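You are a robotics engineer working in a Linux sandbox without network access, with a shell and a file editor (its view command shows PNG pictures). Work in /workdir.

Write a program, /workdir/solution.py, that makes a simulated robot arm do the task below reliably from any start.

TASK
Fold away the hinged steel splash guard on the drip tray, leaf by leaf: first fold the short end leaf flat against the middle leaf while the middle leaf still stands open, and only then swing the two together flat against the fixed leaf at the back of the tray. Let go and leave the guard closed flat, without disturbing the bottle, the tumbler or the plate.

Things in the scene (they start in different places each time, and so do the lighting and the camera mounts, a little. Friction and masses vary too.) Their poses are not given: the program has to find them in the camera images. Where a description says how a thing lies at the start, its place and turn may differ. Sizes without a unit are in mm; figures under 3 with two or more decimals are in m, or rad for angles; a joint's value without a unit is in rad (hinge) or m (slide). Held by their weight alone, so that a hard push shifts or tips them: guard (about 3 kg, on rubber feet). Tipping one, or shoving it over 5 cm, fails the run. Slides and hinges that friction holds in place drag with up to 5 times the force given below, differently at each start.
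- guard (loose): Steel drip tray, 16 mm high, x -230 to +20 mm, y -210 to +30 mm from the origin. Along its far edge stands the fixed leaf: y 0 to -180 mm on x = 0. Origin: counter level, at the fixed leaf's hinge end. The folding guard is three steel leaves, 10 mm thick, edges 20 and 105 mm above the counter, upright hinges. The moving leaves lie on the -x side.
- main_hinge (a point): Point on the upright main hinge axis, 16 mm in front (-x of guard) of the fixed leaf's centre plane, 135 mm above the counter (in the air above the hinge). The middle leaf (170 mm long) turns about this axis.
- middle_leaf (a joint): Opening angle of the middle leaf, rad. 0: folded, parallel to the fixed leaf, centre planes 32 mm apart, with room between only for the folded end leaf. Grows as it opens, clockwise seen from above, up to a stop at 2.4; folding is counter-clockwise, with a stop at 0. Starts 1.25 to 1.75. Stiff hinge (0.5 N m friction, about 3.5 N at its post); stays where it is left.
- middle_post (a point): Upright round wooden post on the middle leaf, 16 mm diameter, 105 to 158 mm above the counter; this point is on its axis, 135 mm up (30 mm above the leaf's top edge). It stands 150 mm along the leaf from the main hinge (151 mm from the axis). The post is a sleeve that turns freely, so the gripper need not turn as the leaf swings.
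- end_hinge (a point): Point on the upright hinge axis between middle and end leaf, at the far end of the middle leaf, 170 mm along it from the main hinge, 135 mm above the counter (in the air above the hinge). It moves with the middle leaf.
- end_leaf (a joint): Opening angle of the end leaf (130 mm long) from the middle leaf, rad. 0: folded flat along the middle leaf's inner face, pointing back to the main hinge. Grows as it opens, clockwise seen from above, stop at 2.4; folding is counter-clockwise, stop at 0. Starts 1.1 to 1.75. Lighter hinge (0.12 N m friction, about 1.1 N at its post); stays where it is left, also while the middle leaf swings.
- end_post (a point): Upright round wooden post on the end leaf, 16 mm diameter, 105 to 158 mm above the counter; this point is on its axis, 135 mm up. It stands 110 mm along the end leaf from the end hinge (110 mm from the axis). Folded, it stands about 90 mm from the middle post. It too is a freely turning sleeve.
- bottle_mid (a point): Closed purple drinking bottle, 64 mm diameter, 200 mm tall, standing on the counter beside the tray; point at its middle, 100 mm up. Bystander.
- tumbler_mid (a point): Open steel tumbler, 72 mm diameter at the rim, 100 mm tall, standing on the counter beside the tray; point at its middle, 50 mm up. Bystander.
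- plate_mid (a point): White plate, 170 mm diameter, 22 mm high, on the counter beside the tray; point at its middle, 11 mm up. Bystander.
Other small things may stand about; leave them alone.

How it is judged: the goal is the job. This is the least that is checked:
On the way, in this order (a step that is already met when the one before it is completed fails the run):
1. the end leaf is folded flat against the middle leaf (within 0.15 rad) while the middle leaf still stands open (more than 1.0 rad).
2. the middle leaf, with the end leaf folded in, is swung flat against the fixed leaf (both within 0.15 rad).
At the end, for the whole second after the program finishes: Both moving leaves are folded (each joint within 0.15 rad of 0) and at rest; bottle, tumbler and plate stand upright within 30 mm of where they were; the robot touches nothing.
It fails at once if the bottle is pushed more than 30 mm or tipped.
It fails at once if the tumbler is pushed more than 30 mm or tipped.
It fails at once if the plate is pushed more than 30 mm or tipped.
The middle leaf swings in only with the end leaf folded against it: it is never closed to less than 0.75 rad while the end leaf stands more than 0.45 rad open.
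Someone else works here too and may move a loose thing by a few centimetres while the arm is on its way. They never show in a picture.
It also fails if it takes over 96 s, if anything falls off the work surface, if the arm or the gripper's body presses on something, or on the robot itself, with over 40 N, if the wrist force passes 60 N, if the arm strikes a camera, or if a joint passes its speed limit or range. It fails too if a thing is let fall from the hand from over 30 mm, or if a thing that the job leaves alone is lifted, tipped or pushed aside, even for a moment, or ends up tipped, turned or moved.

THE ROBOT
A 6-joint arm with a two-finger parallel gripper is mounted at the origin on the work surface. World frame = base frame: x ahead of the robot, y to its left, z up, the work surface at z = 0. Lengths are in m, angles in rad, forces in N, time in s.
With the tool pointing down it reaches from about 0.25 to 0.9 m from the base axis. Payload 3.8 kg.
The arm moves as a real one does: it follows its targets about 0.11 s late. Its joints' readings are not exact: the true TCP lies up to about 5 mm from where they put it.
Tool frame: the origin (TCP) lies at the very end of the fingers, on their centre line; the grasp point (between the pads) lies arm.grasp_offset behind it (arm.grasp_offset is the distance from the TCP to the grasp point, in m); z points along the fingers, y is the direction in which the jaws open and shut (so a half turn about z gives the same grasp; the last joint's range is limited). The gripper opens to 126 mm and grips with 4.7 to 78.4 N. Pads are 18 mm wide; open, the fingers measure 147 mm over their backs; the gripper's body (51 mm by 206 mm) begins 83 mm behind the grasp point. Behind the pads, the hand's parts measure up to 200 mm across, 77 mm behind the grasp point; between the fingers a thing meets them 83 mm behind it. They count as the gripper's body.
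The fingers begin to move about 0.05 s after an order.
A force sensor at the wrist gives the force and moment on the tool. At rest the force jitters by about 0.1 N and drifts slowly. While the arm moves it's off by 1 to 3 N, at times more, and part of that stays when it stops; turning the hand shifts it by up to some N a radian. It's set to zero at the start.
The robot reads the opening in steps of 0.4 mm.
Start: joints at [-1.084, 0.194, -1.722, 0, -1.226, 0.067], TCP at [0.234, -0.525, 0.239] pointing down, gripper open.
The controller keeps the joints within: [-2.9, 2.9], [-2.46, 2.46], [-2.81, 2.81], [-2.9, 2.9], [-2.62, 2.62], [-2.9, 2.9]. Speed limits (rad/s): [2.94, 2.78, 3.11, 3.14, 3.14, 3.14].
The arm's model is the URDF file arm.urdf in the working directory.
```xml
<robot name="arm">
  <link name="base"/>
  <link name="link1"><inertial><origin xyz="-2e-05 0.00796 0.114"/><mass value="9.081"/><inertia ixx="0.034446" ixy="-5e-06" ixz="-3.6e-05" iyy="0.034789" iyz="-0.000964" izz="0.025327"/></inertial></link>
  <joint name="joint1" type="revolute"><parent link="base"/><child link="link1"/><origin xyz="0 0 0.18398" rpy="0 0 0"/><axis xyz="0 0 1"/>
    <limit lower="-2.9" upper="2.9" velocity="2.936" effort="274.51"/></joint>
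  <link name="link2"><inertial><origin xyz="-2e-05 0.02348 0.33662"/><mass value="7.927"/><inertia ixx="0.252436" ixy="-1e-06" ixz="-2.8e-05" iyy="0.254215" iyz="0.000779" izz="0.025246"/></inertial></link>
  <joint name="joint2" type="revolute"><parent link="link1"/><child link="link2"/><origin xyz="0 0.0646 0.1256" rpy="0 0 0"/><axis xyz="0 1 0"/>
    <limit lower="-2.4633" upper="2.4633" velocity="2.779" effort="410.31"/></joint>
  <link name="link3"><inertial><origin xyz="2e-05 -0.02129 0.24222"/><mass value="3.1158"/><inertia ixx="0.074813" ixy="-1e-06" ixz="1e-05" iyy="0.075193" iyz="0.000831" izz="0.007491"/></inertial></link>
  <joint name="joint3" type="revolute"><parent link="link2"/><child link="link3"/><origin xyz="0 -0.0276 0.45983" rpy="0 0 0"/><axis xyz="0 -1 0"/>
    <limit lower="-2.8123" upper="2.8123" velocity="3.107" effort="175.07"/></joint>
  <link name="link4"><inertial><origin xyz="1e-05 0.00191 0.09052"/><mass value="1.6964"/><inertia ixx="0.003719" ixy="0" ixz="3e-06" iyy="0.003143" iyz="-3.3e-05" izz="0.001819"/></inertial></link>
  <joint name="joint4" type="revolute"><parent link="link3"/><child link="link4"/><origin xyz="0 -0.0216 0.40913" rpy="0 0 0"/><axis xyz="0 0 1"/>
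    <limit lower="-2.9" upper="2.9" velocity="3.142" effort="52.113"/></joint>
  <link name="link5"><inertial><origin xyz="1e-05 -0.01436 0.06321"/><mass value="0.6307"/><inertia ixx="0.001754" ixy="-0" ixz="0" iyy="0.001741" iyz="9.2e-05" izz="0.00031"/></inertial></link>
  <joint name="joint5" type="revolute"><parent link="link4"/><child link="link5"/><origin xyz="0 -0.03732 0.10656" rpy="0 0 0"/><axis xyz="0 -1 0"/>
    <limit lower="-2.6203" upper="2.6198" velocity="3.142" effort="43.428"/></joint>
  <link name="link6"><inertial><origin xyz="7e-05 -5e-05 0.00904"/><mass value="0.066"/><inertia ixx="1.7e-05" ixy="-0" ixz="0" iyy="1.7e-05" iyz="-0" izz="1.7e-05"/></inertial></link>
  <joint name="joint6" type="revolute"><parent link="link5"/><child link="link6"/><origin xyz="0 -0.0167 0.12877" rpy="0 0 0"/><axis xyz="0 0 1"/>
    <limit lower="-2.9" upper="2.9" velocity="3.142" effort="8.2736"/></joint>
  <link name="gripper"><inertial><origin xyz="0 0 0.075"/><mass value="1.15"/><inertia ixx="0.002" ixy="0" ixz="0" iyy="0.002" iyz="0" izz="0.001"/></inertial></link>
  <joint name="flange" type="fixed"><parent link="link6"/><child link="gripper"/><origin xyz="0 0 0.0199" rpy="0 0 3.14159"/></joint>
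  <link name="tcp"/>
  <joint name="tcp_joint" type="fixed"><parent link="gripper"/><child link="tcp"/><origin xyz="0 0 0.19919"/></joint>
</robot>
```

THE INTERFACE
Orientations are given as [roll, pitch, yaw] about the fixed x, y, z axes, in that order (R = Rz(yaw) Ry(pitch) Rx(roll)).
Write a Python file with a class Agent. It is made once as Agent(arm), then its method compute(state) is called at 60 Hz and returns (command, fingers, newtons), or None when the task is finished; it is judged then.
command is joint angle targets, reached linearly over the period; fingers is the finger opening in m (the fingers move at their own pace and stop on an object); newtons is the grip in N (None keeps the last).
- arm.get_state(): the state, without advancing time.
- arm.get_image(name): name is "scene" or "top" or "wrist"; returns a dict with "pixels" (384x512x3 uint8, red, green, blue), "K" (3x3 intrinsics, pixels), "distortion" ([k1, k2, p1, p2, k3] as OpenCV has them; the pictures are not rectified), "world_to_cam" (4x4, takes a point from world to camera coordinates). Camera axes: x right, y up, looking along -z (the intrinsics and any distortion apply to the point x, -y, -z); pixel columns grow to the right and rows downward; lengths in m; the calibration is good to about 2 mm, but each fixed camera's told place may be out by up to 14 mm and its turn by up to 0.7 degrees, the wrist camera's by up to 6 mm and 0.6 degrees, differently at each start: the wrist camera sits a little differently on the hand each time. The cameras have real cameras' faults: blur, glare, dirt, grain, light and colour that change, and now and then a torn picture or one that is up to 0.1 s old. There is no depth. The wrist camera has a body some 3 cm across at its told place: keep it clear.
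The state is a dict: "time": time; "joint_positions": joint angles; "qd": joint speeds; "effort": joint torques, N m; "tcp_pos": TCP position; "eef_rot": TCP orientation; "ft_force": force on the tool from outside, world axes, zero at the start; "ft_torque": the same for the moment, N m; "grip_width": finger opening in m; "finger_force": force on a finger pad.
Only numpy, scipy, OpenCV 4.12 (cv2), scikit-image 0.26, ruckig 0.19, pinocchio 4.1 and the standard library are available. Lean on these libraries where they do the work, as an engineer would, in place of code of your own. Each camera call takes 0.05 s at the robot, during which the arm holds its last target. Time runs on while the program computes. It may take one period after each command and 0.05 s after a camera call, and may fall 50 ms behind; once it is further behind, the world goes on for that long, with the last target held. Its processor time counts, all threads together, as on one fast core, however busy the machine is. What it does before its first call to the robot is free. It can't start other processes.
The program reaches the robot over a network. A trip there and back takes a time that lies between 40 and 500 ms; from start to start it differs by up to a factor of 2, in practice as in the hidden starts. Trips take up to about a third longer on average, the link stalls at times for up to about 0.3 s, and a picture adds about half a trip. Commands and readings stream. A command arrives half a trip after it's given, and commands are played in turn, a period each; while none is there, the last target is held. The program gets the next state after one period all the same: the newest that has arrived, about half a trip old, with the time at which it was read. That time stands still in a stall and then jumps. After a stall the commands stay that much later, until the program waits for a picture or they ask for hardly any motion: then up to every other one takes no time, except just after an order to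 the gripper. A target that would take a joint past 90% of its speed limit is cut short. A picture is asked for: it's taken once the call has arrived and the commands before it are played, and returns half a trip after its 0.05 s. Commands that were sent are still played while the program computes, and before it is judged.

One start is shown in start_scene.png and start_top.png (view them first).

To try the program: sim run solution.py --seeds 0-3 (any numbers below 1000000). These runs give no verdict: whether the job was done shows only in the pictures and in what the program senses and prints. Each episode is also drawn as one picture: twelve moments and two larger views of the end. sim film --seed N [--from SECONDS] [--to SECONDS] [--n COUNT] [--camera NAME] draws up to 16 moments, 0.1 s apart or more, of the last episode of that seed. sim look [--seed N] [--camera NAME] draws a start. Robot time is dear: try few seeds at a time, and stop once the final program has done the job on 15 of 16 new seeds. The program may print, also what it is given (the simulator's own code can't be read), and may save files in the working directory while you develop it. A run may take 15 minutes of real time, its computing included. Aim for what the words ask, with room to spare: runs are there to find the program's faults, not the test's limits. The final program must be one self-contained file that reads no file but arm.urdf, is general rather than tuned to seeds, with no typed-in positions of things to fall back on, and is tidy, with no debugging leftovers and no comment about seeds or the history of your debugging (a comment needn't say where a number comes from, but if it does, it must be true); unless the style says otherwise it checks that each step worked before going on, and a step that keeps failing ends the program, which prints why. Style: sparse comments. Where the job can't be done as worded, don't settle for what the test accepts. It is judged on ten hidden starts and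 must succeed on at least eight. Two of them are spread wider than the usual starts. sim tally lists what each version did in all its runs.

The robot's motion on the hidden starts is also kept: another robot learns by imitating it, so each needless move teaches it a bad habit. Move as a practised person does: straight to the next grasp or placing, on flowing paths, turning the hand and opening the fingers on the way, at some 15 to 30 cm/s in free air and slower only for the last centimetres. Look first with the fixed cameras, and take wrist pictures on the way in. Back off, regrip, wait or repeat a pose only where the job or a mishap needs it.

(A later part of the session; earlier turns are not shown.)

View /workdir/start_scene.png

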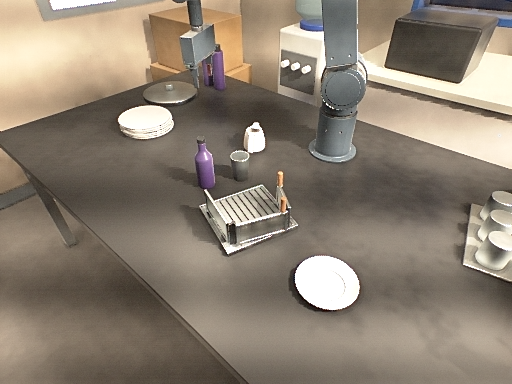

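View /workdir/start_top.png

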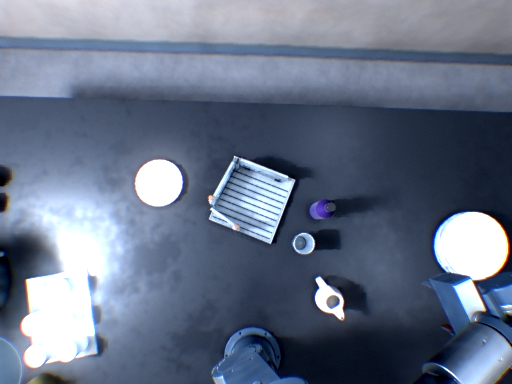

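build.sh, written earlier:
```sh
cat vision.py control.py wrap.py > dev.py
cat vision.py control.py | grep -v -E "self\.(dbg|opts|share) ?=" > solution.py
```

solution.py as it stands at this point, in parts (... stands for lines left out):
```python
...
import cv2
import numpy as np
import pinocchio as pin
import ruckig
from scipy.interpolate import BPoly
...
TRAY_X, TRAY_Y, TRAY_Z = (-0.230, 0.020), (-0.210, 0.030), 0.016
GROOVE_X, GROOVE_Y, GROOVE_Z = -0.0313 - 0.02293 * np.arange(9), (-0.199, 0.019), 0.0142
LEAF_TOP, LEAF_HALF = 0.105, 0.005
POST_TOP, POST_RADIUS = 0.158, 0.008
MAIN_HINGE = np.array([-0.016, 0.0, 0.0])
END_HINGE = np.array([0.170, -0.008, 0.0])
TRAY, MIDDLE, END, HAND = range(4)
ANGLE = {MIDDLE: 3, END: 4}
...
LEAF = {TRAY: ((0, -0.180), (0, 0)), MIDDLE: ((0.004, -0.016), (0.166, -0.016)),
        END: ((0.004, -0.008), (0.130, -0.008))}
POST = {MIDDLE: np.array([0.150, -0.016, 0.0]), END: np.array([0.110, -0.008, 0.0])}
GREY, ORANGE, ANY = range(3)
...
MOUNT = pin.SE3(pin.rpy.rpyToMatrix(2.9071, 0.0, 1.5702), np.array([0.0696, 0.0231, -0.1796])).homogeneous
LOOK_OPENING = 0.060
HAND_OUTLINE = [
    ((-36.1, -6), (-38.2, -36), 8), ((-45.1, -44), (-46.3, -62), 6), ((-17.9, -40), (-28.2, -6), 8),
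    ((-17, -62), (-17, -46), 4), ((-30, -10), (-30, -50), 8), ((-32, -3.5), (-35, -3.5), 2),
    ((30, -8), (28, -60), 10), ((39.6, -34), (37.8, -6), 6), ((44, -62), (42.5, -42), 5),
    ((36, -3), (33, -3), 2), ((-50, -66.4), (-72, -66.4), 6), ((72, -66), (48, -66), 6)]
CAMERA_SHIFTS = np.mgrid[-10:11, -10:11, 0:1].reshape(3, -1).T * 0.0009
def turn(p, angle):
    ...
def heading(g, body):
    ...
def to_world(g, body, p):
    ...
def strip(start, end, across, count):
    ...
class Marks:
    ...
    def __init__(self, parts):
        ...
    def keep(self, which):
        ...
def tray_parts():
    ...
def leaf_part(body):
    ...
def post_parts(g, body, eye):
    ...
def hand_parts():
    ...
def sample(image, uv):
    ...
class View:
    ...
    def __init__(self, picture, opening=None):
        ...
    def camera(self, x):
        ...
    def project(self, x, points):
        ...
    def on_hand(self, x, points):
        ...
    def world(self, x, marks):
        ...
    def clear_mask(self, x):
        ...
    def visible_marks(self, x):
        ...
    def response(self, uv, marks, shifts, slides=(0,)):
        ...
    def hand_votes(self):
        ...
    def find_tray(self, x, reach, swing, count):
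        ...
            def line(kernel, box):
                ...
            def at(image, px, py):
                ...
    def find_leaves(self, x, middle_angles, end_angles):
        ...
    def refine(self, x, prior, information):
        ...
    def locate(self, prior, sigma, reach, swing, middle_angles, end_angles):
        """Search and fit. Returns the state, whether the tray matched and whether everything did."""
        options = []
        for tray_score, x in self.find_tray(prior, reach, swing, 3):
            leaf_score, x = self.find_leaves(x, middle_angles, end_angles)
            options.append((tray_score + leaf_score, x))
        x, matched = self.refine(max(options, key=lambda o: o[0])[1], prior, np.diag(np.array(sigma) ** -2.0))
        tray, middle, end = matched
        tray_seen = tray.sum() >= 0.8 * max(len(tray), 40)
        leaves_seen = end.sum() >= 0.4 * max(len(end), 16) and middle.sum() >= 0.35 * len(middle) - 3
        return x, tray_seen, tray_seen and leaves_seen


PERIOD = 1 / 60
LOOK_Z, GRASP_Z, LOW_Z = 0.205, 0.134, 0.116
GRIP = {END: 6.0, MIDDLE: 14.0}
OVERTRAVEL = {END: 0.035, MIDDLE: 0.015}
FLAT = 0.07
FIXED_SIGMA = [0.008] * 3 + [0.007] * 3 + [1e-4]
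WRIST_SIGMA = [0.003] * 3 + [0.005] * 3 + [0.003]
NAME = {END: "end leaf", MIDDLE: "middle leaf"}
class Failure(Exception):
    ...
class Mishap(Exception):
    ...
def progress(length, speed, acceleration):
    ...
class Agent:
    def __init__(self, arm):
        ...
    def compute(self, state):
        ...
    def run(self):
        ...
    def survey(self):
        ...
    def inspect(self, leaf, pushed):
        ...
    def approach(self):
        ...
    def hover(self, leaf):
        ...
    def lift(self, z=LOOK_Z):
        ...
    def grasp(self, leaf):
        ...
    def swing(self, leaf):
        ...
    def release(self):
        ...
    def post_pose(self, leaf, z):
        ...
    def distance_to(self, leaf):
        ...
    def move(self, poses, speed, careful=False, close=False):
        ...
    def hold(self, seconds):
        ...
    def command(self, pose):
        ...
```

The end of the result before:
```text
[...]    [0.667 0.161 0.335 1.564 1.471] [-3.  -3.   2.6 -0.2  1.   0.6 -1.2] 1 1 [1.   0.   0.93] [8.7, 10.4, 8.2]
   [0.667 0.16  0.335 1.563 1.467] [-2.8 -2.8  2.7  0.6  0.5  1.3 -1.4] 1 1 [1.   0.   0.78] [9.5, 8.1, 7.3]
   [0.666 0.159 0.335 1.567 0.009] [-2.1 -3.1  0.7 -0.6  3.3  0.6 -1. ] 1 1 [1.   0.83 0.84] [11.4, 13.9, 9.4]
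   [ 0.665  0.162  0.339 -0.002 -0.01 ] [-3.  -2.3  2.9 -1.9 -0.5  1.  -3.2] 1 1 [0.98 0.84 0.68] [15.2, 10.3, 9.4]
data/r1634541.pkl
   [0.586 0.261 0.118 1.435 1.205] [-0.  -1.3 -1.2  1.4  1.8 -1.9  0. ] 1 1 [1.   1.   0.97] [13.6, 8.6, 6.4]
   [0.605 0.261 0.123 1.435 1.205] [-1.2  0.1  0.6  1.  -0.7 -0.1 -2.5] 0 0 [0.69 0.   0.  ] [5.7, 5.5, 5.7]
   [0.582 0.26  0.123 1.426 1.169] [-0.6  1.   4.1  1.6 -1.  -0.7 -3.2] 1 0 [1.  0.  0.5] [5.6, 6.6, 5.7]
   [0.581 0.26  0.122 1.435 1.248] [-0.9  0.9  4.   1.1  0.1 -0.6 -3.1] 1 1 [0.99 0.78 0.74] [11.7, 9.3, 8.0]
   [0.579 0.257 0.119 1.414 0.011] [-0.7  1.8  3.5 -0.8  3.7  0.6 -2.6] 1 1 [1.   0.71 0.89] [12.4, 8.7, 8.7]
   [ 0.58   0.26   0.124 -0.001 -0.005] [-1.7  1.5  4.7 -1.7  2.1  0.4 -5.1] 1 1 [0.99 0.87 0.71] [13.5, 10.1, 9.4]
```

```bash
cd /workdir; sed -i 's/reach, swing, 3)/reach, swing, 4)/; s/^# Leaf frames lie.*/# Moving leaves have their frames on their hinges, x along the leaf; they fold towards +y./' vision.py; sh build.sh; cat solution.py; sim run solution.py --seeds 100-107
```

```text
"""Fold the splash guard: find it by fitting its edges, then swing each leaf shut by its post."""
import cv2
import numpy as np
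import pinocchio as pin
import ruckig
from scipy.interpolate import BPoly

cv2.setNumThreads(1)

# Guard geometry, m. A guard state is [x, y, yaw, middle angle, end angle].
TRAY_X, TRAY_Y, TRAY_Z = (-0.230, 0.020), (-0.210, 0.030), 0.016
GROOVE_X, GROOVE_Y, GROOVE_Z = -0.0313 - 0.02293 * np.arange(9), (-0.199, 0.019), 0.0142
LEAF_TOP, LEAF_HALF = 0.105, 0.005
POST_TOP, POST_RADIUS = 0.158, 0.008
MAIN_HINGE = np.array([-0.016, 0.0, 0.0])
END_HINGE = np.array([0.170, -0.008, 0.0])
TRAY, MIDDLE, END, HAND = range(4)
ANGLE = {MIDDLE: 3, END: 4}
# Moving leaves have their frames on their hinges, x along the leaf; they fold towards +y.
LEAF = {TRAY: ((0, -0.180), (0, 0)), MIDDLE: ((0.004, -0.016), (0.166, -0.016)),
        END: ((0.004, -0.008), (0.130, -0.008))}
POST = {MIDDLE: np.array([0.150, -0.016, 0.0]), END: np.array([0.110, -0.008, 0.0])}
GREY, ORANGE, ANY = range(3)

# The wrist camera's nominal pose on the tool, and the hand's outline as it sees it with the
# fingers at LOOK_OPENING: (y, z) in mm on the tool plane x = 11 mm, and the samples for each edge.
MOUNT = pin.SE3(pin.rpy.rpyToMatrix(2.9071, 0.0, 1.5702), np.array([0.0696, 0.0231, -0.1796])).homogeneous
LOOK_OPENING = 0.060
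HAND_OUTLINE = [
    ((-36.1, -6), (-38.2, -36), 8), ((-45.1, -44), (-46.3, -62), 6), ((-17.9, -40), (-28.2, -6), 8),
    ((-17, -62), (-17, -46), 4), ((-30, -10), (-30, -50), 8), ((-32, -3.5), (-35, -3.5), 2),
    ((30, -8), (28, -60), 10), ((39.6, -34), (37.8, -6), 6), ((44, -62), (42.5, -42), 5),
    ((36, -3), (33, -3), 2), ((-50, -66.4), (-72, -66.4), 6), ((72, -66), (48, -66), 6)]
CAMERA_SHIFTS = np.mgrid[-10:11, -10:11, 0:1].reshape(3, -1).T * 0.0009


def turn(p, angle):
    c, s = np.cos(angle), np.sin(angle)
    x, y = c * p[..., 0] - s * p[..., 1], s * p[..., 0] + c * p[..., 1]
    return np.stack([x, y, np.broadcast_to(p[..., 2], x.shape)], -1)


def heading(g, body):
    return g[2] + (0, -np.pi / 2 - g[3], np.pi / 2 - g[3] - g[4])[body]


def to_world(g, body, p):
    if body == TRAY:
        origin = np.array([g[0], g[1], 0.0])
    else:
        origin = to_world(g, body - 1, MAIN_HINGE if body == MIDDLE else END_HINGE)
    return origin + turn(np.asarray(p, float), heading(g, body))


def strip(start, end, across, count):
    """Samples of a bright band: [rising edge, falling edge, a point further along] each."""
    start, end, across = (np.array(v, float) for v in (start, end, across))
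    p = start + np.outer((np.arange(count) + 0.5) / count, end - start)
    along = 0.001 * (end - start) / np.linalg.norm(end - start)
    return np.stack([p - across, p + across, p - across + along], 1)


class Marks:
    """Edge samples of the model. sign: the brightness steps expected at the two edge points."""

    def __init__(self, parts):
        self.points = np.concatenate([p[0] for p in parts])
        self.body, self.channel, self.sign = (
            np.concatenate([np.repeat([p[i]], len(p[0]), 0) for p in parts]) for i in (1, 2, 3))

    def keep(self, which):
        for name in ("points", "body", "channel", "sign"):
            setattr(self, name, getattr(self, name)[which])
        return self


def tray_parts():
    parts = [(strip((x, GROOVE_Y[0], GROOVE_Z), (x, GROOVE_Y[1], GROOVE_Z), (0.0013, 0, 0), 12),
              TRAY, GREY, (-1, 1)) for x in GROOVE_X]
    corners = np.array([(TRAY_X[i], TRAY_Y[j], TRAY_Z) for i, j in ((0, 0), (1, 0), (1, 1), (0, 1))])
    for a, b in zip(corners, np.roll(corners, -1, 0)):
        inward = turn(b - a, np.pi / 2) / np.linalg.norm(b - a) * 0.002
        parts.append((strip(a + inward, b + inward, inward, 20), TRAY, GREY, (1.5, 0)))
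    return parts


def leaf_part(body):
    a, b = (np.array([*p, LEAF_TOP]) for p in LEAF[body])
    return strip(a, b, turn(b - a, np.pi / 2) / np.linalg.norm(b - a) * LEAF_HALF, 16), body, GREY, (1, -1)


def post_parts(g, body, eye):
    """The outline of a post as seen from eye: its two sides and the far rim of its cap."""
    away = turn(to_world(g, body, POST[body]) - eye, -heading(g, body)) * (1, 1, 0)
    away *= POST_RADIUS / np.linalg.norm(away)
    foot, top = POST[body] + (0, 0, LEAF_TOP + 0.010), POST[body] + (0, 0, POST_TOP)
    parts = [(strip(foot, top, turn(away, np.pi / 2), 8), body, ORANGE, (1, -1))]
    for angle in np.linspace(-1.2, 1.2, 7):
        out = turn(away, angle)
        centre, along = top + 0.7 * out, 0.1 * turn(out, np.pi / 2)
        parts.append((strip(centre - along, centre + along, -0.3 * out, 1), body, ORANGE, (1.5, 0)))
    return parts


def hand_parts():
    parts = []
    for a, b, count in HAND_OUTLINE:
        a, b = (np.array([11.0, *p]) / 1000 for p in (a, b))
        outward = np.cross(b - a, (1, 0, 0)) / np.linalg.norm(b - a) * 0.001
        parts.append((strip(a + outward, b + outward, outward, count), HAND, ANY, (1.5, 0)))
    return parts


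def sample(image, uv):
    flat = np.float32(uv).reshape(len(uv), -1, 2)
    return cv2.remap(image, flat, None, cv2.INTER_LINEAR).reshape(uv.shape[:-1] + image.shape[2:])


class View:
    """One picture. A fit state: guard state, the camera's shift and turn, the arm's height error."""

    def __init__(self, picture, opening=None):
        self.K = np.array(picture["K"], float)
        self.pose = np.linalg.inv(picture["world_to_cam"]) @ np.diag([1.0, -1, -1, 1])
        self.opening = opening
        self.hand = None if opening is None else np.linalg.inv(MOUNT @ picture["world_to_cam"])
        self.sees_hand = opening is not None and abs(opening - LOOK_OPENING) < 0.001
        rgb = cv2.undistort(picture["pixels"], self.K, np.array(picture["distortion"], float))
        rgb = cv2.GaussianBlur(np.float32(rgb), (0, 0), 0.7)
        cast = np.median(rgb[100:240:4, 100:400:4], (0, 1)) + 1
        r, g, b = cv2.split(rgb * (cast.mean() / cast))
        grey = (r + g + b) / 3
        self.grey = np.log(grey + 20)
        orange = cv2.GaussianBlur(np.minimum(1.5 * (r - g), r - b), (0, 0), 0.7)
        level = cv2.blur(grey, (13, 13)) + 20
        self.slopes = cv2.merge([cv2.Sobel(c, -1, i, 1 - i, scale=1 / 8) / level
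                                 for c in (grey, orange) for i in (1, 0)])
        noise = np.median(np.abs(self.slopes[100:240:3, 100:400:3]), (0, 1))
        self.floor = np.array([0.015 + 1.5 * noise[1], 0.018 + 1.5 * noise[3], 0.025 + 1.5 * noise[1]])

    def camera(self, x):
        R = self.pose[:3, :3]
        return R @ cv2.Rodrigues(x[8:11])[0], self.pose[:3, 3] + R @ x[5:8] + (0, 0, x[11])

    def project(self, x, points):
        R, eye = self.camera(x)
        p = (points - eye) @ (R @ self.K.T)
        return p[..., :2] / p[..., 2:]

    def on_hand(self, x, points):
        return points @ self.hand[:3, :3].T + self.hand[:3, 3] + (0, 0, x[11])

    def world(self, x, marks):
        out = np.empty_like(marks.points)
        for body in np.unique(marks.body):
            p = marks.points[marks.body == body]
            out[marks.body == body] = self.on_hand(x, p) if body == HAND else to_world(x, body, p)
        return out

    def clear_mask(self, x):
        """The part of the picture that the hand does not cover."""
        mask = np.zeros(self.grey.shape, np.uint8)
        mask[5:-5, 5:-5] = 1
        if self.hand is not None:
            mask[248:] = 0
            for side in (-1, 1):
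                box = np.array([(a, side * (self.opening / 2 + b), z) for a in (-0.012, 0.013)
                                for b, z in ((-0.004, 0.004), (0.010, 0.004), (-0.004, -0.05), (0.030, -0.05))])
                uv = self.project(x, self.on_hand(x, box))
                cv2.fillConvexPoly(mask, cv2.convexHull(np.int32(uv)), 0)
        return mask

    def visible_marks(self, x):
        eye = self.camera(x)[1]
        parts = tray_parts() + [leaf_part(body) for body in LEAF]
        parts += post_parts(x, MIDDLE, eye) + post_parts(x, END, eye)
        marks = Marks(parts + (hand_parts() if self.sees_hand else []))
        p = self.world(x, marks)[:, 0]
        seen = sample(self.clear_mask(x), self.project(x, p)) > 0
        for body, ends in LEAF.items():
            a, b = (to_world(x, body, (*e, 0)) for e in ends)
            angle = np.arctan2(b[1] - a[1], b[0] - a[0])
            local, ray = turn(p - a, -angle), turn(eye - p, -angle)
            low = np.array([-0.008, -0.009, 0.018]) - local
            high = np.array([np.linalg.norm(b - a) + 0.008, 0.009, LEAF_TOP + 0.003]) - local
            t = np.sort([low / (ray + 1e-9), high / (ray + 1e-9)], 0)
            seen &= (p[:, 2] > 0.1) | (np.maximum(t[0].max(1), 0) > t[1].min(1))
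        return marks.keep(seen | (marks.body == HAND))

    def response(self, uv, marks, shifts, slides=(0,)):
        """Edge evidence (-1 to 1) for marks shifted along their normals; also those normals."""
        along = uv[..., 2, :] - uv[..., 0, :]
        along /= np.linalg.norm(along, axis=-1, keepdims=True)
        normal = along[..., ::-1] * (1, -1)
        width = np.sum((uv[..., 1, :] - uv[..., 0, :]) * normal, -1, keepdims=True)
        normal = normal * np.where(width < 0, -1, 1)
        spread = np.maximum(1.1 - np.abs(width) / 2, 0) * (marks.sign[:, 1:] != 0) * normal
        edges = np.stack([uv[..., 0, :] - spread, uv[..., 1, :] + spread], -2)
        grid = (normal[..., None, None, :] * np.reshape(shifts, (-1, 1, 1))
                + along[..., None, None, :] * np.reshape(slides, (-1, 1)))
        slope = sample(self.slopes, edges[..., None, None, :] + grid[..., None, :, :, :]).mean(-2)
        grey, orange = (np.einsum("...nesk,...nk,ne->...ns", pair, normal, marks.sign / 2)
                        for pair in (slope[..., :2], slope[..., 2:]))
        step = np.choose(marks.channel[:, None], [grey, orange, np.hypot(grey, 0.7 * orange)])
        return step / (np.abs(step) + self.floor[marks.channel][:, None]), normal

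    def hand_votes(self):
        """How well each of CAMERA_SHIFTS explains the hand's outline."""
        if not self.sees_hand:
            return 0
        marks, x = Marks(hand_parts()), np.zeros(12)
        uv = self.project(x, self.world(x, marks) - (CAMERA_SHIFTS @ self.pose[:3, :3].T)[:, None, None])
        return self.response(uv, marks, (0,))[0].sum((1, 2))

    def find_tray(self, x, reach, swing, count):
        """Best tray poses within reach and swing of x, by matching grooves and rim on the tray plane."""
        cell = 0.0025
        middle = np.array([np.mean(TRAY_X), np.mean(TRAY_Y), TRAY_Z])
        centre = to_world(x, TRAY, middle)
        n, m = int(reach / cell), int(reach / cell) + 54
        square = np.float32([(0, 0), (2 * m, 0), (2 * m, 2 * m), (0, 2 * m)])
        grey = np.where(self.clear_mask(x) > 0, self.grey, np.float32(np.nan))
        yaws = x[2] + np.arange(-swing, swing + 1e-6, 0.035)
        rise, scores = np.array([[-0.5, -0.5, 0, 0.5, 0.5]]), []
        for yaw in yaws:
            corners = self.project(x, centre + turn(np.c_[(square - m) * cell, np.zeros(4)], yaw))
            flat = cv2.warpPerspective(grey, cv2.getPerspectiveTransform(square, np.float32(corners)),
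                                       (2 * m + 1,) * 2, flags=cv2.INTER_LINEAR | cv2.WARP_INVERSE_MAP,
                                       borderValue=np.nan)

            def line(kernel, box):
                r = cv2.filter2D(flat, -1, np.float32(kernel))
                cv2.patchNaNs(r, 0)
                return cv2.blur(r / (np.abs(r) + 2 * self.floor[GREY]), box)

            def at(image, px, py):
                i, j = (m + int(round(d / cell)) for d in (py - middle[1], px - middle[0]))
                return image[i - n:i + n + 1, j - n:j + n + 1]

            groove = line([[0.5, 0, -1, 0, 0.5]], (1, 87))
            rim_x, rim_y = line(rise, (1, 95)), line(rise.T, (99, 1))
            scores.append(sum(at(groove, gx, middle[1]) for gx in GROOVE_X)
                          + 1.5 * (at(rim_x, TRAY_X[0], middle[1]) - at(rim_x, TRAY_X[1], middle[1])
                                   + at(rim_y, middle[0], TRAY_Y[0]) - at(rim_y, middle[0], TRAY_Y[1])))
        scores, found = np.array(scores), []
        for _ in range(count):
            k, i, j = np.unravel_index(scores.argmax(), scores.shape)
            y = x.copy()
            y[:2] = (centre + turn(np.array([j - n, i - n, 0]) * cell - middle, yaws[k]))[:2]
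            y[2] = yaws[k]
            found.append((scores[k, i, j], y))
            scores[max(k - 3, 0):k + 4, max(i - 6, 0):i + 7, max(j - 5, 0):j + 6] = -9
        return found

    def find_leaves(self, x, middle_angles, end_angles):
        a, b = (v.reshape(-1, 1, 1) for v in np.meshgrid(middle_angles, end_angles))
        eye, mask, score = self.camera(x)[1], self.clear_mask(x), 0
        for body in LEAF:
            marks = Marks([leaf_part(body)] + (post_parts(x, body, eye) if body in POST else [])).keep(np.s_[::2])
            uv = self.project(x, to_world((*x[:3], a, b), body, marks.points))
            evidence = self.response(uv, marks, (0,))[0][..., 0] * sample(mask, uv[..., 0, :])
            score = score + evidence @ (1.0 + marks.channel)
        y = x.copy()
        y[3:5] = a.flat[score.argmax()], b.flat[score.argmax()]
        return score.max() / 8, y

    def refine(self, x, prior, information):
        """Robust Gauss-Newton on the edges. Returns the state and, per body, which marks matched."""
        x = x.copy()
        for i, span in enumerate((3.5, 3.0, 2.0, 2.0, 1.5)):
            if i in (0, 2):
                marks = self.visible_marks(x)
            uv = self.project(x, self.world(x, marks))
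            shifts = np.arange(-span, span + 0.01, 0.25)
            evidence, normal = self.response(uv, marks, shifts, (-2, 0, 2))
            best = evidence.argmax(1)
            strength, miss = evidence.max(1), shifts[best]
            strength[(best == 0) | (best == len(shifts) - 1)] = 0
            if i in (0, 2):
                moved = [self.project(y, self.world(y, marks))[:, 0] for y in x + 1e-5 * np.eye(len(x))]
                J = np.sum((np.array(moved) - uv[:, 0]) * normal, -1).T / 1e-5
            step = np.zeros(len(x))
            for _ in range(4):
                weight = np.clip(strength - 0.2, 0, 1) / (1 + ((miss - J @ step) / (0.4 * span)) ** 2) ** 2
                H = (J.T * weight) @ J + information
                step = np.linalg.solve(H, J.T @ (weight * miss) + information @ (prior - x))
            x += step
        good = (strength > 0.3) & (np.abs(miss - J @ step) < 1.2)
        return x, [good[marks.body == body] for body in (TRAY, MIDDLE, END)]

    def locate(self, prior, sigma, reach, swing, middle_angles, end_angles):
        """Search and fit. Returns the state, whether the tray matched and whether everything did."""
        options = []
        for tray_score, x in self.find_tray(prior, reach, swing, 4):
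            leaf_score, x = self.find_leaves(x, middle_angles, end_angles)
            options.append((tray_score + leaf_score, x))
        x, matched = self.refine(max(options, key=lambda o: o[0])[1], prior, np.diag(np.array(sigma) ** -2.0))
        tray, middle, end = matched
        tray_seen = tray.sum() >= 0.8 * max(len(tray), 40)
        leaves_seen = end.sum() >= 0.4 * max(len(end), 16) and middle.sum() >= 0.35 * len(middle) - 3
        return x, tray_seen, tray_seen and leaves_seen


PERIOD = 1 / 60
LOOK_Z, GRASP_Z, LOW_Z = 0.205, 0.134, 0.116
GRIP = {END: 6.0, MIDDLE: 14.0}
OVERTRAVEL = {END: 0.035, MIDDLE: 0.015}
FLAT = 0.07
FIXED_SIGMA = [0.008] * 3 + [0.007] * 3 + [1e-4]
WRIST_SIGMA = [0.003] * 3 + [0.005] * 3 + [0.003]
NAME = {END: "end leaf", MIDDLE: "middle leaf"}


class Failure(Exception):
    """The job cannot go on."""


class Mishap(Exception):
    """A step went wrong and may be tried again."""


def progress(length, speed, acceleration):
    """Jerk-limited fractions of a path, one for each period."""
    ask, trajectory = ruckig.InputParameter(1), ruckig.Trajectory(1)
    ask.current_position, ask.target_position = [0.0], [length]
    ask.max_velocity, ask.max_acceleration, ask.max_jerk = [speed], [acceleration], [4.0]
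    ruckig.Ruckig(1).calculate(ask, trajectory)
    times = np.linspace(0, trajectory.duration, int(trajectory.duration / PERIOD) + 2)[1:]
    return [trajectory.at_time(t)[0][0] / length for t in times]


class Agent:
    def __init__(self, arm):
        self.arm = arm
        self.model = pin.buildModelFromUrdf("arm.urdf")
        self.data = self.model.createData()
        self.tcp = self.model.getFrameId("tcp")
        self.opening, self.grip = LOOK_OPENING, GRIP[END]
        self.state = self.q = self.pose = self.guard = None
        self.votes = -np.linalg.norm(CAMERA_SHIFTS, axis=1)
        self.script = self.run()

    def compute(self, state):
        self.state = state
        try:
            return next(self.script, None)
        except Failure as why:
            print("Stopped:", why)
            return None

    def run(self):
        self.q = np.array(self.state["joint_positions"])
        self.pose = np.r_[self.state["tcp_pos"], self.state["eef_rot"][2]]
        self.survey()
        yield from self.approach()
        tries, leaf, pushed = {END: 0, MIDDLE: 0}, END, None
        while True:
            yield from self.inspect(leaf, pushed)
            leaf = next((body for body in (END, MIDDLE) if self.guard[ANGLE[body]] > FLAT), None)
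            if leaf is None:
                break
            tries[leaf] += 1
            if tries[leaf] > 4:
                yield from self.lift()
                raise Failure(f"the {NAME[leaf]} stays {self.guard[ANGLE[leaf]]:.2f} rad open")
            pushed = None
            try:
                if self.distance_to(leaf) > (0.06 if self.pose[2] > POST_TOP else 0.015):
                    yield from self.hover(leaf)
                    continue
                yield from self.grasp(leaf)
                pushed = leaf
                yield from self.swing(leaf)
                yield from self.release()
                if leaf == END:
                    # The folded leaves lie in line, so the open jaws slide from one post to the other.
                    leaf = MIDDLE
                    yield from self.move([self.post_pose(leaf, GRASP_Z)], 0.18, careful=True)
                else:
                    yield from self.lift()
            except Mishap as what:
                print(f"Trying the {NAME[leaf]} again: {what}")
                yield from self.release()
                yield from self.lift()
        yield from self.lift()
        print(f"Guard folded: middle leaf {self.guard[3]:.2f} rad, end leaf {self.guard[4]:.2f} rad")

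    # Looking

    def survey(self):
        """Search the space in front of the arm with the fixed cameras."""
        centre = np.r_[0.65, 0.09, 0.0, 1.5, 1.5, np.zeros(7)]
        for name in ("scene", "scene", "top", "scene", "top"):
            x, _, trusted = View(self.arm.get_image(name)).locate(
                centre, [1] * 5 + FIXED_SIGMA, 0.3, 1.05, np.arange(1.0, 2.1, 0.04), np.arange(0.8, 2.1, 0.06))
            if trusted:
                self.guard = x[:5]
                return
        raise Failure("the fixed cameras do not show the guard")

    def inspect(self, leaf, pushed):
        """Measure the guard with the wrist camera at a leaf's post; a leaf just pushed may be at any angle."""
        for attempt in range(5):
            if attempt == 2:
                yield from self.lift(LOOK_Z + 0.08)
            yield from self.hold(0.15)
            view = View(self.arm.get_image("wrist"), self.arm.get_state()["grip_width"])
            sigma, angles = [1, 1, 1], []
            for body in (MIDDLE, END):
                angle, free = self.guard[ANGLE[body]], body == pushed or attempt > 2
                sigma.append(1 if free else 0.05)
                angles.append(np.arange(-0.04, 2.1, 0.02) if free else angle + np.arange(-0.16, 0.17, 0.02))
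            reach, swing = (0.14, 0.6) if attempt else (0.08, 0.28)
            self.votes += view.hand_votes()
            prior = np.r_[self.guard, CAMERA_SHIFTS[self.votes.argmax()], np.zeros(4)]
            x, tray_seen, trusted = view.locate(prior, sigma + WRIST_SIGMA, reach, swing, *angles)
            if trusted:
                self.guard = x[:5]
                return
            if tray_seen:
                self.guard[:3] = x[:3]
                if self.distance_to(leaf) > 0.015:
                    yield from self.hover(leaf)
        raise Failure("the wrist camera does not show the guard")

    # Steps

    def approach(self):
        """Arc over the bottle to a viewpoint above the end post."""
        goal = self.post_pose(END, LOOK_Z)
        way = [self.pose + f * (goal - self.pose) for f in (0.3, 0.85)]
        way[0][2], way[1][2] = 0.28, 0.30
        yield from self.move(way + [goal], 0.28)

    def hover(self, leaf):
        yield from self.lift()
        yield from self.move([self.post_pose(leaf, self.pose[2])], 0.2)

    def lift(self, z=LOOK_Z):
        if self.pose[2] < z - 0.001:
            yield from self.move([np.r_[self.pose[:2], z, self.pose[3]]], 0.2)

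    def grasp(self, leaf):
        self.grip = GRIP[leaf]
        above = self.post_pose(leaf, self.pose[2])
        yield from self.move([above, above, self.post_pose(leaf, GRASP_Z)], 0.15, careful=True, close=True)
        for _ in range(round(2.5 / PERIOD)):
            yield self.command(self.pose)
            if self.state["grip_width"] < 0.011:
                break
            if self.state["grip_width"] < 0.020 and self.state["finger_force"] > self.grip / 2:
                return
        raise Mishap("the post is not between the pads")

    def swing(self, leaf):
        """Carry the post round its hinge, the jaws square to the leaf.

        The pads slide down the post meanwhile, so their friction holds the tray on the
        counter instead of dragging it sideways.
        """
        start = self.guard[ANGLE[leaf]]
        travel = start + OVERTRAVEL[leaf]
        fractions = progress(travel * POST[leaf][0], 0.14, 0.3)
        for f, z in zip(fractions, np.linspace(GRASP_Z, LOW_Z, len(fractions))):
            self.guard[ANGLE[leaf]] = start - f * travel
            yield self.command(self.post_pose(leaf, z))
            if self.state["grip_width"] < 0.011:
                raise Mishap("the post slipped out")
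            if np.linalg.norm(self.state["ft_force"]) > 48:
                raise Mishap("the leaf is blocked")
        self.guard[ANGLE[leaf]] = 0.0
        yield from self.hold(0.1)

    def release(self):
        self.opening = LOOK_OPENING
        yield from self.hold(0.15)

    # Motion

    def post_pose(self, leaf, z):
        """Tool pose [x, y, z, yaw] at a post, with the camera on the side that sees most of the guard."""
        x, y, _ = to_world(self.guard, leaf, POST[leaf])
        yaw = heading(self.guard, leaf) + (np.pi if leaf == MIDDLE else 0)
        bearing = np.arctan2(y, x)
        return np.array([x, y, z, np.clip(yaw, bearing - 2.75, bearing + 2.75)])

    def distance_to(self, leaf):
        return np.linalg.norm((self.post_pose(leaf, 0) - self.pose)[:2])

    def move(self, poses, speed, careful=False, close=False):
        """Follow a Bezier curve over the control poses; with close, the fingers shut as it ends."""
        curve = BPoly(np.array([self.pose, *poses])[:, None], [0, 1])
        u = np.linspace(0, 1, 200)
        steps = np.linalg.norm(np.diff(curve(u), axis=0) * (1, 1, 1, 0.1), axis=1)
        distance = np.r_[0, np.cumsum(steps + 1e-9)]
        fractions = progress(distance[-1], speed, 0.7)
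        for i, f in enumerate(fractions):
            if close and (len(fractions) - i) * PERIOD < 0.1:
                self.opening = 0.0
            yield self.command(curve(np.interp(f * distance[-1], distance, u)))
            unloaded = self.state["grip_width"] > 0.03
            if careful and unloaded and np.linalg.norm(self.state["ft_force"]) > 15:
                raise Mishap("the hand met something")

    def hold(self, seconds):
        for _ in range(round(seconds / PERIOD)):
            yield self.command(self.pose)

    def command(self, pose):
        goal = pin.SE3(pin.rpy.rpyToMatrix(np.pi, 0.0, pose[3]), np.array(pose[:3]))
        q = self.q.copy()
        for _ in range(2):
            J = pin.computeFrameJacobian(self.model, self.data, q, self.tcp)
            pin.framesForwardKinematics(self.model, self.data, q)
            q += np.linalg.solve(J, pin.log(self.data.oMf[self.tcp].actInv(goal)).vector)
        self.q, self.pose = q, np.array(pose)
        return q, self.opening, self.grip
seed 100: ran (16.29 s, 0.68 s of it while the program computed)
  peaks (forces smoothed over 0.04 s; joint_speed as a share of its limit): {'wrist_N': 30.42, 'joint_speed': 0.39}
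  printed:
    Guard folded: middle leaf 0.00 rad, end leaf 0.01 rad
seed 101: ran (15.38 s, 0.59 s of it while the program computed)
  peaks (forces smoothed over 0.04 s; joint_speed as a share of its limit): {'wrist_N': 32.77, 'joint_speed': 0.39}
  printed:
    Guard folded: middle leaf 0.00 rad, end leaf 0.00 rad
seed 102: ran (15.79 s, 0.62 s of it while the program computed)
  peaks (forces smoothed over 0.04 s; joint_speed as a share of its limit): {'wrist_N': 32.22, 'joint_speed': 0.38}
  printed:
    Guard folded: middle leaf 0.01 rad, end leaf -0.01 rad
seed 103: ran (14.44 s, 0.64 s of it while the program computed)
  peaks (forces smoothed over 0.04 s; joint_speed as a share of its limit): {'wrist_N': 30.6, 'joint_speed': 0.39}
  printed:
    Guard folded: middle leaf 0.00 rad, end leaf -0.00 rad
seed 104: ran (14.97 s, 0.57 s of it while the program computed)
  peaks (forces smoothed over 0.04 s; joint_speed as a share of its limit): {'wrist_N': 32.57, 'joint_speed': 0.38}
  printed:
    Guard folded: middle leaf 0.00 rad, end leaf 0.01 rad
seed 105: ran (15.97 s, 0.6 s of it while the program computed)
  peaks (forces smoothed over 0.04 s; joint_speed as a share of its limit): {'wrist_N': 32.68, 'joint_speed': 0.38}
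  printed:
    Guard folded: middle leaf -0.00 rad, end leaf -0.00 rad
seed 106: ran (15.36 s, 0.6 s of it while the program computed)
  peaks (forces smoothed over 0.04 s; joint_speed as a share of its limit): {'wrist_N': 30.88, 'joint_speed': 0.4}
  printed:
    Guard folded: middle leaf -0.00 rad, end leaf 0.00 rad
seed 107: ran (14.96 s, 0.61 s of it while the program computed)
  peaks (forces smoothed over 0.04 s; joint_speed as a share of its limit): {'wrist_N': 32.72, 'joint_speed': 0.38}
  printed:
    Guard folded: middle leaf -0.00 rad, end leaf 0.00 rad
seed 100 drawn, picture: /workdir/pics/film_44_100.png
seed 101 drawn, picture: /workdir/pics/film_44_101.png
seed 102 drawn, picture: /workdir/pics/film_44_102.png
seed 103 drawn, picture: /workdir/pics/film_44_103.png
seed 104 drawn, picture: /workdir/pics/film_44_104.png
seed 105 drawn, picture: /workdir/pics/film_44_105.png
seed 106 drawn, picture: /workdir/pics/film_44_106.png
seed 107 drawn, picture: /workdir/pics/film_44_107.png
8 run
```

View /workdir/pics/film_44_100.png

```bash
cd /workdir; sim run solution.py --seeds 108-115
```

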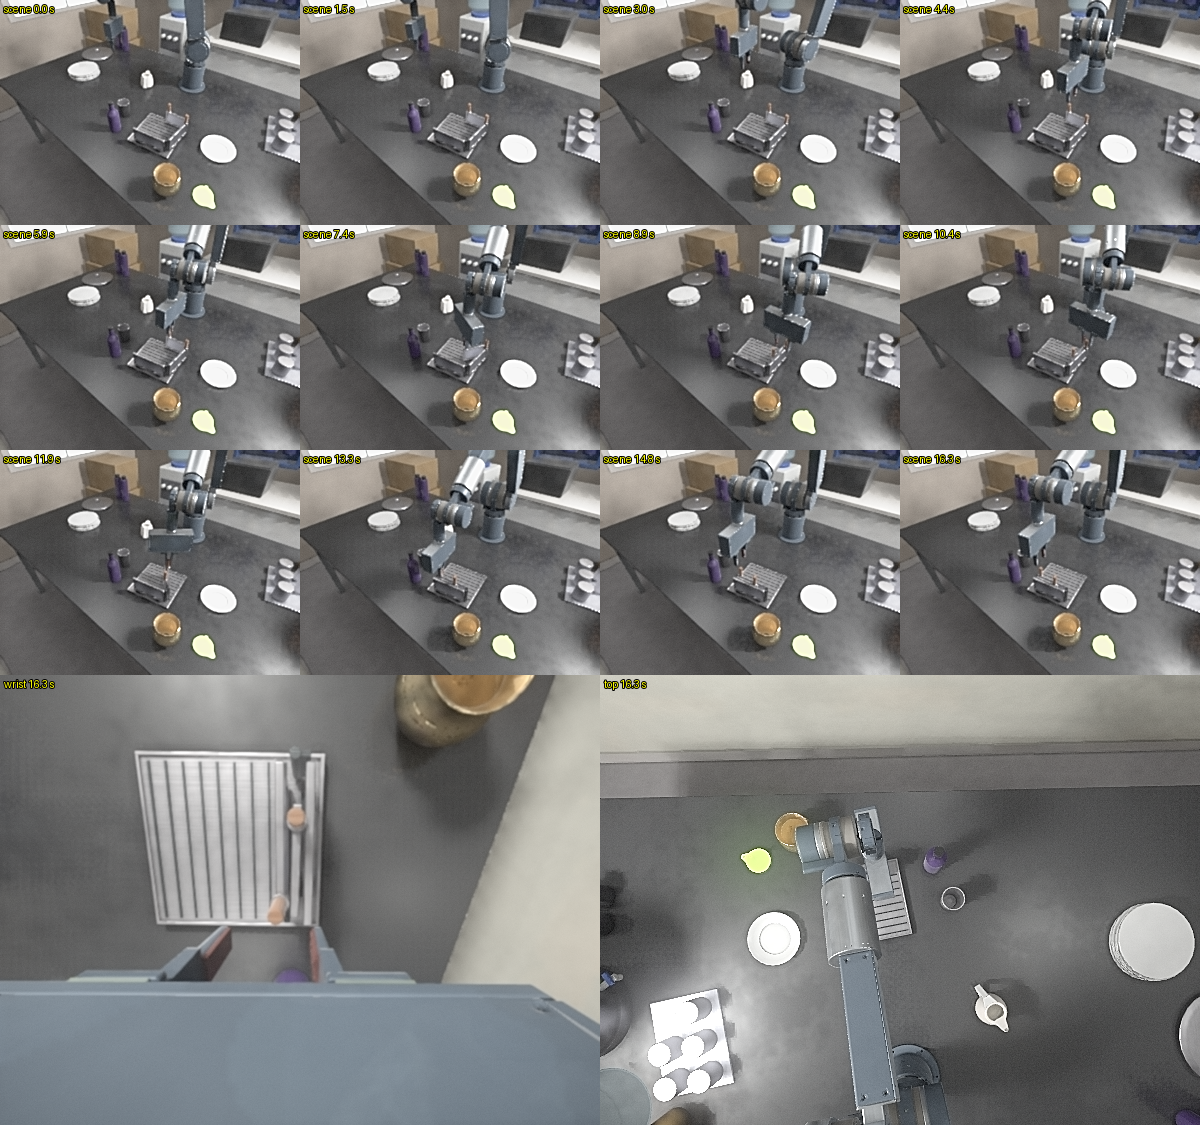

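```text
seed 108: ran (15.23 s, 0.57 s of it while the program computed)
  peaks (forces smoothed over 0.04 s; joint_speed as a share of its limit): {'wrist_N': 31.61, 'joint_speed': 0.4}
  printed:
    Guard folded: middle leaf 0.01 rad, end leaf 0.01 rad
seed 109: ran (16.1 s, 0.57 s of it while the program computed)
  peaks (forces smoothed over 0.04 s; joint_speed as a share of its limit): {'wrist_N': 30.72, 'joint_speed': 0.38}
  printed:
    Guard folded: middle leaf 0.00 rad, end leaf 0.00 rad
seed 110: ran (15.06 s, 0.61 s of it while the program computed)
  peaks (forces smoothed over 0.04 s; joint_speed as a share of its limit): {'wrist_N': 32.2, 'joint_speed': 0.36}
  printed:
    Guard folded: middle leaf 0.00 rad, end leaf 0.00 rad
seed 111: ran (14.95 s, 0.61 s of it while the program computed)
  peaks (forces smoothed over 0.04 s; joint_speed as a share of its limit): {'wrist_N': 28.1, 'joint_speed': 0.37}
  printed:
    Guard folded: middle leaf 0.01 rad, end leaf -0.01 rad
seed 112: ran (14.71 s, 0.51 s of it while the program computed)
  peaks (forces smoothed over 0.04 s; joint_speed as a share of its limit): {'wrist_N': 37.12, 'joint_speed': 0.4}
  printed:
    Guard folded: middle leaf 0.00 rad, end leaf -0.00 rad
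seed 113: ran (15.22 s, 0.61 s of it while the program computed)
  peaks (forces smoothed over 0.04 s; joint_speed as a share of its limit): {'wrist_N': 32.61, 'joint_speed': 0.38}
  printed:
    Guard folded: middle leaf 0.01 rad, end leaf -0.02 rad
seed 114: ran (15.91 s, 0.54 s of it while the program computed)
  peaks (forces smoothed over 0.04 s; joint_speed as a share of its limit): {'wrist_N': 30.87, 'joint_speed': 0.38}
  printed:
    Guard folded: middle leaf -0.00 rad, end leaf -0.01 rad
seed 115: ran (18.18 s, 0.78 s of it while the program computed)
  peaks (forces smoothed over 0.04 s; joint_speed as a share of its limit): {'wrist_N': 29.99, 'joint_speed': 0.35}
  printed:
    Guard folded: middle leaf 0.01 rad, end leaf -0.01 rad
seed 108 drawn, picture: /workdir/pics/film_52_108.png
seed 109 drawn, picture: /workdir/pics/film_52_109.png
seed 110 drawn, picture: /workdir/pics/film_52_110.png
seed 111 drawn, picture: /workdir/pics/film_52_111.png
seed 112 drawn, picture: /workdir/pics/film_52_112.png
seed 113 drawn, picture: /workdir/pics/film_52_113.png
seed 114 drawn, picture: /workdir/pics/film_52_114.png
seed 115 drawn, picture: /workdir/pics/film_52_115.png
8 run
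```

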